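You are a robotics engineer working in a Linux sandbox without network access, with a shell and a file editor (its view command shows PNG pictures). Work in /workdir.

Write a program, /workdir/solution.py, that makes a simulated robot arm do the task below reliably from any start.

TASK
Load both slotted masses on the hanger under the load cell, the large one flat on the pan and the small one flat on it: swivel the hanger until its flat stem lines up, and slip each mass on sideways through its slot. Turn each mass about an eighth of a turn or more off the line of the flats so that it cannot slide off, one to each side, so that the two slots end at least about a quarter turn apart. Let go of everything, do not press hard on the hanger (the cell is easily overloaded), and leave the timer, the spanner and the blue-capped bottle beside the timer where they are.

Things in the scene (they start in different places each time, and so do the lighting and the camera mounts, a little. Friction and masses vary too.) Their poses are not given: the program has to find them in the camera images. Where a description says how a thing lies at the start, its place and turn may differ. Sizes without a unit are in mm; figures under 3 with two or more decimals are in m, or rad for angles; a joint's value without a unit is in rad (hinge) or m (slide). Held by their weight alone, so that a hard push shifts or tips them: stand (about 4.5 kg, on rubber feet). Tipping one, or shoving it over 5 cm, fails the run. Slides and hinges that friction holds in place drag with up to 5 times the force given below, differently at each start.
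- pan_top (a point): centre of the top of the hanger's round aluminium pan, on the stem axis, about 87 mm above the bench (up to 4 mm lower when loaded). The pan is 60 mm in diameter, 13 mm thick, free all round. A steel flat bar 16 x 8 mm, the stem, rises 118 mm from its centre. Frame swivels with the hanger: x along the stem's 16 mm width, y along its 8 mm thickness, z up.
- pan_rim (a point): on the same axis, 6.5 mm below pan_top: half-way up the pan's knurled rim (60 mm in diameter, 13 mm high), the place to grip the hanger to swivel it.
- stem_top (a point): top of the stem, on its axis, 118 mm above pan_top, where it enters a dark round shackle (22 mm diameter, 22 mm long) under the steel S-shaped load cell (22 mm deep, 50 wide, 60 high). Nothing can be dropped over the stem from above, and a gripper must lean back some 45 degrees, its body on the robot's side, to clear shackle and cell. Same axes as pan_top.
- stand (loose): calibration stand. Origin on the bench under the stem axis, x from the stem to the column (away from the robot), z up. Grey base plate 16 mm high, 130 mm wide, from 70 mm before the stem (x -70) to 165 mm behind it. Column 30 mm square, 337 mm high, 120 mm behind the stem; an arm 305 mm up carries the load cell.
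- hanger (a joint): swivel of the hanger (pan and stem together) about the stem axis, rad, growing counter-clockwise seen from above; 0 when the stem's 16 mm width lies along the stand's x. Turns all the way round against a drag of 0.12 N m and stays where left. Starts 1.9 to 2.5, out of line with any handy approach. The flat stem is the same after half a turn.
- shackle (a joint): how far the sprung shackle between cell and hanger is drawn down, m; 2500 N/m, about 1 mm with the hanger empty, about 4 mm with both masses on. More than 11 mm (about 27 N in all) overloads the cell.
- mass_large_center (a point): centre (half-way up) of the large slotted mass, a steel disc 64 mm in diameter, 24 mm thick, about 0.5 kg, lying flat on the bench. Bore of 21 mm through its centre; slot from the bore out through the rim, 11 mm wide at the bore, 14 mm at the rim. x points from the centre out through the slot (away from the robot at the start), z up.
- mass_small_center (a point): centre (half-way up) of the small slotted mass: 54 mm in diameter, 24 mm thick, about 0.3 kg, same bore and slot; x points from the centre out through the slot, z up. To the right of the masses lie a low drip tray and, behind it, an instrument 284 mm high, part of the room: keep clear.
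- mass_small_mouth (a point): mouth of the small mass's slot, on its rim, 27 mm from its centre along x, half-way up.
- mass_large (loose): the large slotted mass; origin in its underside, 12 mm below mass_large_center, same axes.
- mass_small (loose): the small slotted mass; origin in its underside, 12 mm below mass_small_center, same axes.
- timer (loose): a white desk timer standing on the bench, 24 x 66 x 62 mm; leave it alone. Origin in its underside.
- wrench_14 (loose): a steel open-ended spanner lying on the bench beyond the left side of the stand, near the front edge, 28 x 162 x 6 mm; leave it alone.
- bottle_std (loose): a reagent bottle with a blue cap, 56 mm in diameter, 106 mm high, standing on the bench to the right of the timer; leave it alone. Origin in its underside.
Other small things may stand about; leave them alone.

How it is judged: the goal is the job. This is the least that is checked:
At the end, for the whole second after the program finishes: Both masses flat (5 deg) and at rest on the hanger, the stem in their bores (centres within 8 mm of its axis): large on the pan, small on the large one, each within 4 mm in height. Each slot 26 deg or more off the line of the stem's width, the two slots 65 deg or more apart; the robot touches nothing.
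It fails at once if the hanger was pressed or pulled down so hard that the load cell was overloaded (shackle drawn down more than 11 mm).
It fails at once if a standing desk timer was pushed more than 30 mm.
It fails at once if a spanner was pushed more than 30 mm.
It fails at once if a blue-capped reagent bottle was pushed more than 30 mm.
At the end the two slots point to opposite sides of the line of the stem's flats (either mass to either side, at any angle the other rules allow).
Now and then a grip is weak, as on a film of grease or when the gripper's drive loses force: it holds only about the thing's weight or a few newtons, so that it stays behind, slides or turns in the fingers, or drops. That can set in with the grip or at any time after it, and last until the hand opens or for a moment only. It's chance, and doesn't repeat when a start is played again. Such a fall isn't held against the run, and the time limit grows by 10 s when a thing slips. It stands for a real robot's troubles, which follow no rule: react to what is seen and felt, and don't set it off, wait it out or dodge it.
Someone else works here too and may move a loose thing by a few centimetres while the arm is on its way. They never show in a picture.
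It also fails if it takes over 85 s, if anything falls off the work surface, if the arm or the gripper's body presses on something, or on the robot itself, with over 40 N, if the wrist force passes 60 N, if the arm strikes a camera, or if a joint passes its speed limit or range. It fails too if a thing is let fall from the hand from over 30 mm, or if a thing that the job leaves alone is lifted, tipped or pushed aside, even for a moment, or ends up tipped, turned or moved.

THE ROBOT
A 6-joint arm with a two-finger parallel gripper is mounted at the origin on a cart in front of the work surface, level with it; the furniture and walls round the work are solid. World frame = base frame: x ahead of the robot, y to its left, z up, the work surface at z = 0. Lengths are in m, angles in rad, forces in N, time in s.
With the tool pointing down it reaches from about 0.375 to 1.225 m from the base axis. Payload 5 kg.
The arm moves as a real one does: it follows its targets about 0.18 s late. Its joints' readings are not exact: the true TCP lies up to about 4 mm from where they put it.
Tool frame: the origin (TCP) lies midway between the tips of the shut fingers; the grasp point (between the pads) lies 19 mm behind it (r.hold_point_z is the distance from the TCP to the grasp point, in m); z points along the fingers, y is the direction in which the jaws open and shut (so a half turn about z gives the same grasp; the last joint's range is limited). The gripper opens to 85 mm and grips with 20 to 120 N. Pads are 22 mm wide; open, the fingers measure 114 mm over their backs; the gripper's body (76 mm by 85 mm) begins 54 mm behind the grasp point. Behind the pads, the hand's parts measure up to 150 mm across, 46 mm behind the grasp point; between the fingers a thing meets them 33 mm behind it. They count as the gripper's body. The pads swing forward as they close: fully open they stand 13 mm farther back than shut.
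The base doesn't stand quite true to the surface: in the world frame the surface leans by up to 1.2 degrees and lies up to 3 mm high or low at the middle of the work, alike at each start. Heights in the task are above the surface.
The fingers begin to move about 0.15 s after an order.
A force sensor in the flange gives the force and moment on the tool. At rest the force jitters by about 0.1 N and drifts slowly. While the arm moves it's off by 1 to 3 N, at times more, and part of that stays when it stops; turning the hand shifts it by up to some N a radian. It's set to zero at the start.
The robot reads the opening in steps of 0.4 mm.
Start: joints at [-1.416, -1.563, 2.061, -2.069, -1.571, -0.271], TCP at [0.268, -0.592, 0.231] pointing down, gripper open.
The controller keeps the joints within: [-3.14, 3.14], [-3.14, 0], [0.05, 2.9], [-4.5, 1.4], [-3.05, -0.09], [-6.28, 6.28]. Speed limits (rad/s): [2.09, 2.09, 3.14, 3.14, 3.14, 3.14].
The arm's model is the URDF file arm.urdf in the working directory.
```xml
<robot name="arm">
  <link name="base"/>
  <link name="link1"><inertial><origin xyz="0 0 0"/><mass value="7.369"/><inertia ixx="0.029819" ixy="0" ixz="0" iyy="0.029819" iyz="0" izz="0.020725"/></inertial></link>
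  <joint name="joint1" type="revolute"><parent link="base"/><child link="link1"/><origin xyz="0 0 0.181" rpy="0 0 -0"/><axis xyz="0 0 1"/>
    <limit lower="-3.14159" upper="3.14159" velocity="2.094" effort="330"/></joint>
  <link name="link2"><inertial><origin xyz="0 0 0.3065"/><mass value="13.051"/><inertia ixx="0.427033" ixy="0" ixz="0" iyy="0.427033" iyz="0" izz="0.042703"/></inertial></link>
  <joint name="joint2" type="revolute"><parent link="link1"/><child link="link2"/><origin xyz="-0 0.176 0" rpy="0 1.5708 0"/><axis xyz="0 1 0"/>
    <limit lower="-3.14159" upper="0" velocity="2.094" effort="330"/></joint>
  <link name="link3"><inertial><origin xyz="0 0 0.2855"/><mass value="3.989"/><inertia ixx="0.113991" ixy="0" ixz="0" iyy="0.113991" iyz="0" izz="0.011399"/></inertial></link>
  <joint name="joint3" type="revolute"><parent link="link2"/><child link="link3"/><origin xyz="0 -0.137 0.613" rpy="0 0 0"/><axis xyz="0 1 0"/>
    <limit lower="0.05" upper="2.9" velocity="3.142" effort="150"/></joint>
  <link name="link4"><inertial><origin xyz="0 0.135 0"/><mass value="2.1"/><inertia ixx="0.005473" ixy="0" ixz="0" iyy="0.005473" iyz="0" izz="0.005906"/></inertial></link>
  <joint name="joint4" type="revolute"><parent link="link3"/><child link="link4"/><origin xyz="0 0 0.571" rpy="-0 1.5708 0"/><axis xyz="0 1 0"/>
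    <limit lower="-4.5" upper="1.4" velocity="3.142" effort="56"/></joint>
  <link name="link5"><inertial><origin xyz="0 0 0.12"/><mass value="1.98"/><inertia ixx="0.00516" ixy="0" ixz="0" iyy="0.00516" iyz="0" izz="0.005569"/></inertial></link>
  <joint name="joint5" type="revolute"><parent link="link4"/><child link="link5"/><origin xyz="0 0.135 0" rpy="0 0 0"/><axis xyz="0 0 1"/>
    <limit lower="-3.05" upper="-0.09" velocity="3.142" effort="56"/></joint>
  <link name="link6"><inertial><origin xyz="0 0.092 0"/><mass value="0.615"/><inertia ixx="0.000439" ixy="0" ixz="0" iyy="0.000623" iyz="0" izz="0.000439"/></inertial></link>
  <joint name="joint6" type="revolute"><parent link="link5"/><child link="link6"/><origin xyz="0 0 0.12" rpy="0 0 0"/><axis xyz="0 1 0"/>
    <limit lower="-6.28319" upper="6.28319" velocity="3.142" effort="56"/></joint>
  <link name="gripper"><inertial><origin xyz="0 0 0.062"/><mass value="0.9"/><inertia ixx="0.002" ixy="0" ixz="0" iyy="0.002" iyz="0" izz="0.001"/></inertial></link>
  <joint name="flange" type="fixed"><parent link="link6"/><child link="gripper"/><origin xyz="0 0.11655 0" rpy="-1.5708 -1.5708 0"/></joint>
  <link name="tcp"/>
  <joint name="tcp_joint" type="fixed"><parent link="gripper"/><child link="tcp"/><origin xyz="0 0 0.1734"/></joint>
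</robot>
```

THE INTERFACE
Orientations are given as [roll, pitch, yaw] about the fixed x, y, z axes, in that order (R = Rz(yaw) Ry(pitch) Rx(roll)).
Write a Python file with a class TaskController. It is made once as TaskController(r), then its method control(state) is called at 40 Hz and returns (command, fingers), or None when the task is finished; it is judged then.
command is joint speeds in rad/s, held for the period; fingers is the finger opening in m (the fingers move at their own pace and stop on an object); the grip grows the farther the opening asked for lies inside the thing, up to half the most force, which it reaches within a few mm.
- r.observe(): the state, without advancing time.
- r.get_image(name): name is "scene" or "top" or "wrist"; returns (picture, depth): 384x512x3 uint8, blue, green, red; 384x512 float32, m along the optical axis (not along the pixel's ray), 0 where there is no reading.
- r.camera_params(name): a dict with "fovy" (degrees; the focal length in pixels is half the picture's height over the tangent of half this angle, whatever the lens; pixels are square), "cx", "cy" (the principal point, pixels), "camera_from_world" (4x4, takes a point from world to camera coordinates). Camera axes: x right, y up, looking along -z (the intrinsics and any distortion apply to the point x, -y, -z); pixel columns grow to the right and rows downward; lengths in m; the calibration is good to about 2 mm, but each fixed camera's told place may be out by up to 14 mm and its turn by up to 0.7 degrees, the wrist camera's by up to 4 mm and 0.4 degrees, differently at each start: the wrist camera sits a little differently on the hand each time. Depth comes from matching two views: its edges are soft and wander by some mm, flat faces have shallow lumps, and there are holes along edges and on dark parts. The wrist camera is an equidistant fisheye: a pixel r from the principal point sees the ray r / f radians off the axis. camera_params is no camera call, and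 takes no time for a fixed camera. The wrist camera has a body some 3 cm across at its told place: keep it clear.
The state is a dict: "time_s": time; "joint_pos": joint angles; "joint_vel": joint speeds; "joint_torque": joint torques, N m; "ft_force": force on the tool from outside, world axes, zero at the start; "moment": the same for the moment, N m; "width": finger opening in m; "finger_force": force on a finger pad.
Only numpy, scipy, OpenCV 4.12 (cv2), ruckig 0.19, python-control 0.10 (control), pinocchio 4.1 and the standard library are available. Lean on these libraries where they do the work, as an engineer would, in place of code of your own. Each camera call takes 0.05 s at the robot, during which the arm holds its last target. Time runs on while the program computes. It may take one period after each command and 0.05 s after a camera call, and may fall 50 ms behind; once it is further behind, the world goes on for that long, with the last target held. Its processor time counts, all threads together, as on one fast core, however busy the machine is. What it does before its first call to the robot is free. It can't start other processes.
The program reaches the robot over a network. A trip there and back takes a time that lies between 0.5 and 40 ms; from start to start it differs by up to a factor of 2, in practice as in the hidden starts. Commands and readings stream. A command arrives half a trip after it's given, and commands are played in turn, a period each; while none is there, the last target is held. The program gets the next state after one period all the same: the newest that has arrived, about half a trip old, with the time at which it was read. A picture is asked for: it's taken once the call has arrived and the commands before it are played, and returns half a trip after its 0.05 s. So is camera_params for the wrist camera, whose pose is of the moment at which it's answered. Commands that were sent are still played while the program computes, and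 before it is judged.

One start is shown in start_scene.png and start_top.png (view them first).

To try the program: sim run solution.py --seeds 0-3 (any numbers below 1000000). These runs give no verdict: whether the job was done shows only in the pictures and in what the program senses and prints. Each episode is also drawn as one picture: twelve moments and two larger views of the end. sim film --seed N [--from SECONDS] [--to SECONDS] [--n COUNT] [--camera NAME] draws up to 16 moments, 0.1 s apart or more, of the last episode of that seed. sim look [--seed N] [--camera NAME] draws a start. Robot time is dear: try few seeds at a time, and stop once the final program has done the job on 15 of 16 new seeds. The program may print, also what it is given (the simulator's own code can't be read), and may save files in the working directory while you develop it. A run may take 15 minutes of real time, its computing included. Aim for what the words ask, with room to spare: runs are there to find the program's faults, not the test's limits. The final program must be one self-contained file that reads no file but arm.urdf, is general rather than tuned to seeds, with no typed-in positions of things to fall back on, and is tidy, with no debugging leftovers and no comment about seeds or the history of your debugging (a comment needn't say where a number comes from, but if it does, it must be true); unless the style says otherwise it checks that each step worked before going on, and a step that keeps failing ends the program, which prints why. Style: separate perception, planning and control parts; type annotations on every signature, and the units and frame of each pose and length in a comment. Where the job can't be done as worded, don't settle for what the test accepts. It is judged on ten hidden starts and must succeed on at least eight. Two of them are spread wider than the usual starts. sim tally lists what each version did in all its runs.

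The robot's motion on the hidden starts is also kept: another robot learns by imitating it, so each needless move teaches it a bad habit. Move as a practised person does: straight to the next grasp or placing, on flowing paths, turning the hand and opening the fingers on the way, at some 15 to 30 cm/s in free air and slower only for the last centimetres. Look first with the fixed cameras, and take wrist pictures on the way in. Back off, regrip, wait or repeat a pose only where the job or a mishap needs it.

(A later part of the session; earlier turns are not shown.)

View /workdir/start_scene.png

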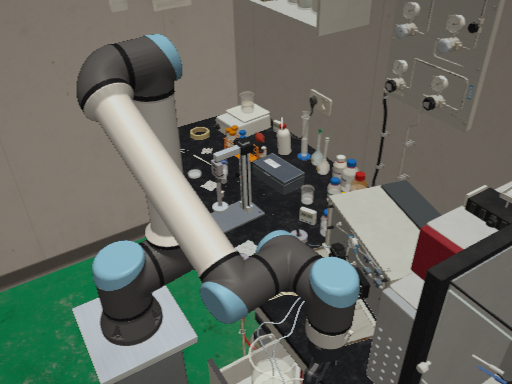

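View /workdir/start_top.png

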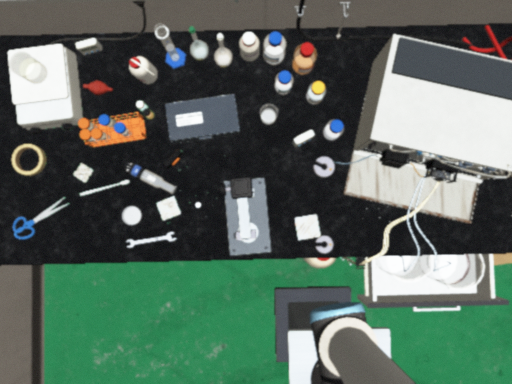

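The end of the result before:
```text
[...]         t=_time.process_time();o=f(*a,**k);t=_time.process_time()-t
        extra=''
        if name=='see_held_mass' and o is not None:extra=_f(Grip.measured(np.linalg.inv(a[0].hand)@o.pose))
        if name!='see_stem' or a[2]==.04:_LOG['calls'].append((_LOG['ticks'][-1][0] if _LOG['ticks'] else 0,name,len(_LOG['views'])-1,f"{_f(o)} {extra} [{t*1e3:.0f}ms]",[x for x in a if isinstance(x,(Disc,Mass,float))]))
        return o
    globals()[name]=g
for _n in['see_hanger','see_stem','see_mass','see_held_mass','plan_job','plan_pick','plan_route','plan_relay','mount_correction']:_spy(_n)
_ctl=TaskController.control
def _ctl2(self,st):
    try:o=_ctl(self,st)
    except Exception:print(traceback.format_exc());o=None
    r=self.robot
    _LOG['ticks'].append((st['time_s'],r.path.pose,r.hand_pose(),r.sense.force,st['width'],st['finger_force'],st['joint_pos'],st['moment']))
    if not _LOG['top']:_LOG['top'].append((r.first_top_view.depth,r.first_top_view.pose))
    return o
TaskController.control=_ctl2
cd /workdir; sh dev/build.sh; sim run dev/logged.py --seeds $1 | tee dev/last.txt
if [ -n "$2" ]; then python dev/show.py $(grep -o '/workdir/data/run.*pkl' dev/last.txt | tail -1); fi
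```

```bash
cd /workdir && sed -n 180,300p src/c_plan.py; cat dev/show.py; python dev/show.py data/run_18595.61.pkl
```

```text
        self.to_thin = distances_to(thin)
        self.to_tiers = [distances_to((heights > tier) & ~thin) for tier in self.TIERS[:-1]]
        self.to_tiers[2:] = [np.maximum(distances - 0.005, 0) for distances in self.to_tiers[2:]]  # tall things may topple

    def correct(self, hanger: Disc) -> None:
        """Take the wrist camera's first sight of the empty hanger as the measure of the top camera's error."""
        self.bias = hanger.top - self.hanger.top
        self.hanger = hanger
        self.level += self.bias[2]
        for disc in self.masses.values():
            disc.top += self.bias

    def cells(self, points: Array) -> tuple[Array, Array]:
        """Indices into the maps of the points (m)."""
        index = ((points[..., :2] - self.bias[:2] - Survey.CORNER) / Survey.CELL).astype(int)
        return np.clip(index[..., 0], 0, Survey.SHAPE[0] - 1), np.clip(index[..., 1], 0, Survey.SHAPE[1] - 1)

    def gap(self, poses: Array, spheres: Array, without: Mass | None) -> Array:
        """Least distance (m), at each hand pose, from the tool-frame spheres to anything but this mass."""
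        centres = hand_points(poses, spheres[:, :3]) - self.level * UP
        cells = self.cells(centres)
        x, y, z = np.moveaxis(centres, -1, 0).astype(np.float32)
        stem, column = self.hanger.top, self.hanger.top + COLUMN_OFFSET * along(self.stand_heading)
        posts = [(stem, 0.032, 0.07, stem[2] - self.level), (stem, 0.011, 0.07, 0.23), (stem, 0.028, 0.225, 0.32),
                 ((stem + column) / 2, 0.035, 0.28, 0.32), (column, 0.022, 0.0, 0.3), (column, 0.05, 0.27, 0.36)]
        posts += [(disc.top, mass.radius, 0.0, disc.top[2] - self.level) for mass, disc in self.masses.items() if mass != without]
        squared = np.maximum(self.to_thin[cells] ** 2 + np.maximum(z - 0.018, 0) ** 2, (spheres[:, 3] + 0.01) ** 2)
        for distances, top in zip(self.to_tiers, self.TIERS[1:]):
            squared = np.minimum(squared, distances[cells] ** 2 + np.maximum(z - top, 0) ** 2)
        for axis, radius, bottom, top in posts:
            sideways = np.maximum(np.sqrt((x - float(axis[0])) ** 2 + (y - float(axis[1])) ** 2) - radius, 0)
            squared = np.minimum(squared, sideways ** 2 + (z - np.clip(z, bottom, float(top))) ** 2)
        return (np.sqrt(squared) - spheres[:, 3]).min(axis=-1)


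def grasp_costs(world: World, mass: Mass, poses: Array) -> Array:
    """Cost of coming down on a mass on the bench to grip it at each of the hand poses."""
    descent = np.linspace(from_above(poses)[0], poses, 5)
    return (gap_cost(world.gap(descent, hand_spheres(opening_for(mass.radius)), mass)) + reach_cost(descent)).max(axis=0)


def stand_costs(world: World, first: Array, last: Array) -> Array:
    """Cost of turning the leaning hand about the stem from one heading (rad) to another, and backing off."""
    headings = np.radians(np.arange(-178, 179, 2.0))
    poses = Grip.planned(PAN_RADIUS).pose(world.hanger.top, headings)
    round_the_side = np.abs(headings - world.stand_heading)  # far round, the knuckles near the column
    costs = reach_cost(poses) + 3 * np.maximum(round_the_side - 1.4, 0) + 20 * BLOCKED * np.maximum(round_the_side - 1.82, 0)
    leaving = np.interp(last, headings, reach_cost(from_behind(poses)[1]))
    return np.maximum(np.interp(np.linspace(first, last, 12), headings, costs).max(axis=0), leaving)


def loading_costs(world: World, mass: Mass, disc: Disc, lines: Array, side: int) -> Array:
    """Cost (lines, SKEWS) of picking the mass up, sliding it on along each line (rad) and turning it to this side."""
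    grips = Grip.planned(mass.radius, SKEWS)
    picks = grips.pose(disc.top, disc.heading)
    loaded = grips.pose(world.hanger.top + MASS_THICKNESS * UP, lines[:, None])
    lined_up = along_line(loaded, lines[:, None], mass.radius)[0]
    carry = np.linspace(np.broadcast_to(picks, loaded.shape), lined_up, 16)
    turning_late = carry.copy()
    turning_late[:11, ..., HEADING] = picks[:, HEADING]
    turning_late[10:, ..., HEADING] = np.linspace(turning_late[10, ..., HEADING], lined_up[..., HEADING], 6)
    carrying = np.minimum(reach_cost(carry).max(axis=0), reach_cost(turning_late).max(axis=0) + 0.5)
    return (grasp_costs(world, mass, picks) + reach_cost(lined_up) + np.minimum(carrying, 6.0)
            + stand_costs(world, loaded[..., HEADING], loaded[..., HEADING] + side * LOCK_TURN)
            + 1.5 * np.abs(np.abs(SKEWS) - 0.58))


@dataclass(frozen=True)
class Plan:
    line: float  # rad, heading along which the masses slide on
    swivel: float  # rad, turn of the hanger that brings its stem onto that line
    pan_heading: float  # rad, of the hand as it grips the pan
    sides: dict[Mass, int]  # +1: the slot turns counter-clockwise off the line


def plan_job(world: World, hand_heading: float) -> Plan:
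    """The line, the swivel and the sides that keep the hand clear of things with the least turning.

    `hand_heading` (rad) is the heading with which the hand comes to the pan most readily.
    """
    lines = world.stand_heading + np.radians(np.arange(-10, 81, 5.0))
    swivels = wrap(lines - world.hanger.heading, np.pi)
    starts = np.tile(np.radians(np.arange(-90, 111, 5.0)), (len(lines), 1))
    ends = starts + swivels[:, None]
    obliques = np.abs(wrap(starts - world.hanger.heading, np.pi))  # the camera has to see the stem from aside
    entries = from_behind(Grip.planned(PAN_RADIUS).pose(world.hanger.top, starts))[0]
    swivel_costs = (stand_costs(world, starts, ends) + reach_cost(entries) + 0.8 * np.abs(ends - starts)
                    + 1.2 * np.abs(ends - np.clip(world.masses[LARGE].heading - 0.58, 0.6, 1.4))
                    + 1.5 * np.abs(starts - hand_heading) + 8 * np.maximum(0.5 - obliques, 0))
    costs = np.tile(swivel_costs.min(axis=1), (2, 1))
    for row, side in enumerate((1, -1)):
        costs[row] -= 0.5 * side  # turning the first mass counter-clockwise brings the hand round towards the second
        for mass, turn in ((LARGE, side), (SMALL, -side)):
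            disc = world.masses[mass]
            relaid = BLOCKED / 2 + stand_costs(world, lines - 0.58, lines - 0.58 + turn * LOCK_TURN)
            costs[row] += np.minimum(loading_costs(world, mass, disc, lines, turn).min(axis=1), relaid)
            costs[row] += 0.6 * np.abs(wrap(disc.heading - lines))
    row, best = np.unravel_index(np.argmin(costs), costs.shape)
    side = (1, -1)[row]
    return Plan(lines[best], swivels[best], starts[best, np.argmin(swivel_costs[best])], {LARGE: side, SMALL: -side})


def plan_pick(world: World, mass: Mass, line: float, side: int) -> Grip | None:
    """The best grip with which the mass can be both picked up and loaded; None if there is none."""
    disc = world.masses[mass]
    costs = loading_costs(world, mass, disc, np.array([line]), side)[0]
    return Grip.planned(mass.radius, SKEWS[np.argmin(costs)]) if costs.min() < BLOCKED and disc.tilt < 0.08 else None


def plan_regrip(world: World, mass: Mass, final_heading: float) -> Grip:
    """The best grip with which to turn a mass that lies on the hanger until its slot has this heading (rad)."""
    heading = final_heading + wrap(world.masses[mass].heading - final_heading)
    costs = stand_costs(world, heading - SKEWS, final_heading - SKEWS) + np.abs(SKEWS - 0.58)
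    if costs.min() > BLOCKED:
        raise JobFailed(f"the {mass.name} lies on the hanger with its slot out of the hand's reach")
    return Grip.planned(mass.radius, SKEWS[np.argmin(costs)])


def plan_relay(world: World, mass: Mass, line: float, side: int, home: Array) -> tuple[Grip, Disc]:
    """A grip on an awkwardly lying mass, and a handy way to lay it down near `home` (m, centre of its top)."""
    disc = world.masses[mass]
import pickle,sys,numpy as np,cv2
exec(open('/workdir/dev/lib.py').read());L=load(sys.argv[1])
np.set_printoptions(precision=1,suppress=True,linewidth=170)
for c in L['calls']:print('%.2f'%c[0],c[1],c[2],c[3])
T=L['ticks'];t=np.array([x[0] for x in T]);F=np.array([x[3] for x in T]);H=np.array([x[2] for x in T]);W=np.array([x[4] for x in T]);G=np.array([x[5] for x in T])
print('gaps',[(round(a,1),round(b,2)) for a,b in zip(t[:-1].tolist(),np.diff(t).tolist()) if b>.11],'t0',t[0])
im=np.full((900,1900,3),255,np.uint8);X=(t/t[-1]*1850+40).astype(int)
def pl(y,base,sc,c):cv2.polylines(im,[np.c_[X,base-y*sc].astype(np.int32)],False,c,1)
for s in range(int(t[-1])+1):
    x=int(s/t[-1]*1850+40);cv2.line(im,(x,0),(x,900),(230,230,230));cv2.putText(im,str(s),(x,890),0,.45,(0,0,0))
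for k in(-10,-5,0,5,10):pl(t*0+k,200,14,(200,200,200))
for k,c in enumerate([(0,0,255),(0,160,0),(255,0,0)]):pl(F[:,k],200,14,c)
v=np.r_[0,np.linalg.norm(np.diff(H[:,:3],axis=0),axis=1)/np.maximum(np.diff(t),1e-3)]
for k in(0,.1,.2,.3):pl(t*0+k,620,700,(200,200,200))
pl(v,620,700,(0,0,0));pl(np.degrees(H[:,3]),520,1,(255,0,255));pl(W,860,2500,(0,0,255));pl(G,860,2.5,(255,0,0));pl(H[:,2],860,1000,(0,160,0))
cv2.imwrite('pics/plot.png',im)
ims=[]
for i,p in enumerate(L['views']):
    g=cv2.cvtColor(p['grey'][20:350,96:416],cv2.COLOR_GRAY2BGR);cv2.putText(g,f"{i} {p['t']:.2f}",(5,20),0,.7,(0,255,255),2);ims.append(g)
while len(ims)%6:ims.append(ims[0]*0)
cv2.imwrite('pics/sheet.png',np.vstack([np.hstack(ims[i:i+6]) for i in range(0,len(ims),6)]))
0.00 mount_correction 0 [ 0.00016654 -0.00262093  0.00142139]  [14ms]
0.00 plan_job 0 line 81 swivel -51 pan 70 side 1  [64ms]
0.00 plan_route 0 [[0.43, -0.01, 0.15, 1.22, 0.38], [0.45, 0.25, 0.12, 1.22, 0.91]]  [20ms]
3.49 see_hanger 1 top [467.9 316.2 100.8] h 137.9 tilt 0.0  [20ms]
3.52 see_mass 1 None  [8ms]
3.60 see_mass 1 None  [3ms]
3.62 plan_job 1 line 81 swivel -57 pan 70 side 1  [56ms]
3.73 see_hanger 2 top [467.5 316.5 100.5] h 140.4 tilt 0.0  [16ms]
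4.00 see_hanger 3 top [467.2 316.5 100.4] h 139.6 tilt 0.0  [16ms]
6.90 see_hanger 4 top [466.1 317.6  99.2] h 83.8 tilt 0.0  [19ms]
6.90 plan_pick 4 pt [  3.2   0.  -18.7] lean 52.0 skew 37.0  [8ms]
6.90 plan_route 4 [[0.42, 0.23, 0.15, 0.21, 0.54], [0.55, 0.12, 0.1, 0.58, 0.91]]  [56ms]
8.50 see_mass 5 top [570.  139.   36.4] h 64.6 tilt 0.3  [20ms]
8.50 plan_pick 5 None  [8ms]
8.53 plan_route 5 [[0.52, 0.11, 0.13, 0.56, 0.91]]  [8ms]
9.12 see_mass 6 top [568.5 137.6  36.7] h 64.9 tilt 0.5  [24ms]
9.12 plan_pick 6 None  [8ms]
9.12 plan_relay 6 pt [ -2.3   0.  -23.1] lean 20.0 skew 15.0 | top [589.6 196.3  37.8] h 83.8 tilt 0.0  [292ms]
9.12 plan_route 6 [[0.54, 0.1, 0.1, 0.87, 0.35]]  [8ms]
9.59 see_mass 7 top [568.7 137.6  36.8] h 65.1 tilt 0.5  [24ms]
10.47 see_mass 8 top [570.  138.4  35.9] h 65.9 tilt 0.6  [20ms]
11.35 plan_route 8 [[0.59, 0.2, 0.06, 1.2, 0.35]]  [7ms]
14.82 plan_pick 8 pt [  3.2   0.  -18.7] lean 52.0 skew 28.0  [6ms]
14.82 plan_route 8 [[0.56, 0.16, 0.1, 0.97, 0.91]]  [8ms]
15.18 see_mass 9 top [588.9 195.6  35.7] h 84.0 tilt 0.5  [19ms]
15.18 see_mass 10 top [588.9 195.5  35.8] h 84.0 tilt 0.7  [22ms]
17.15 plan_route 10 [[0.46, 0.25, 0.13, 0.97, 0.91]]  [6ms]
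17.70 see_held_mass 11 top [581.9 197.1  62.2] h 82.4 tilt 0.4 pt [  2.5   0.1 -19.3] lean 51.6 skew 26.4 [16ms]
18.10 see_held_mass 12 top [517.3 222.1 105.1] h 82.1 tilt 0.7 pt [  2.5   0.  -19.4] lean 51.4 skew 26.3 [18ms]
18.10 see_hanger 12 None  [4ms]
18.25 see_held_mass 13 None  [0ms]
18.60 plan_route 13 [[0.59, 0.2, 0.06, 1.01, 0.9]]  [7ms]
22.32 plan_route 13 [[0.56, 0.14, 0.13, 1.01, 0.91]]  [4ms]
23.23 see_mass 14 None  [12ms]
23.23 see_mass 14 None  [16ms]
23.23 see_mass 14 None  [12ms]
23.23 see_mass 14 None  [16ms]
23.23 see_mass 14 None  [12ms]
23.23 see_mass 14 None  [12ms]
23.23 see_mass 14 None  [16ms]
23.23 plan_route 14 [[0.59, 0.1, 0.18, 1.61, 0.91]]  [8ms]
24.36 see_mass 15 None  [24ms]
24.36 see_mass 15 None  [16ms]
24.36 see_mass 15 None  [20ms]
24.36 see_mass 15 None  [16ms]
24.36 see_mass 15 None  [20ms]
24.36 see_mass 15 None  [16ms]
24.36 see_mass 15 None  [20ms]
24.36 plan_route 15 [[0.54, 0.11, 0.18, 1.01, 0.91]]  [8ms]
25.36 see_mass 16 None  [23ms]
25.36 see_mass 16 None  [20ms]
25.36 see_mass 16 None  [16ms]
25.36 see_mass 16 None  [16ms]
25.36 see_mass 16 None  [20ms]
25.36 see_mass 16 None  [16ms]
25.36 see_mass 16 None  [16ms]
25.36 plan_route 16 [[0.42, 0.23, 0.19, 0.21, 0.54], [0.37, 0.38, 0.2, -0.59, 0.91]]  [40ms]
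27.63 see_mass 17 None  [15ms]
27.63 see_mass 17 None  [12ms]
27.63 see_mass 17 None  [12ms]
27.63 see_mass 17 None  [12ms]
27.63 see_mass 17 None  [12ms]
27.63 see_mass 17 None  [12ms]
27.63 see_mass 17 None  [12ms]
gaps [(0.1, 0.14), (9.2, 0.14), (15.2, 0.12), (23.2, 0.13), (24.4, 0.12), (25.4, 0.12)] t0 0.1
```

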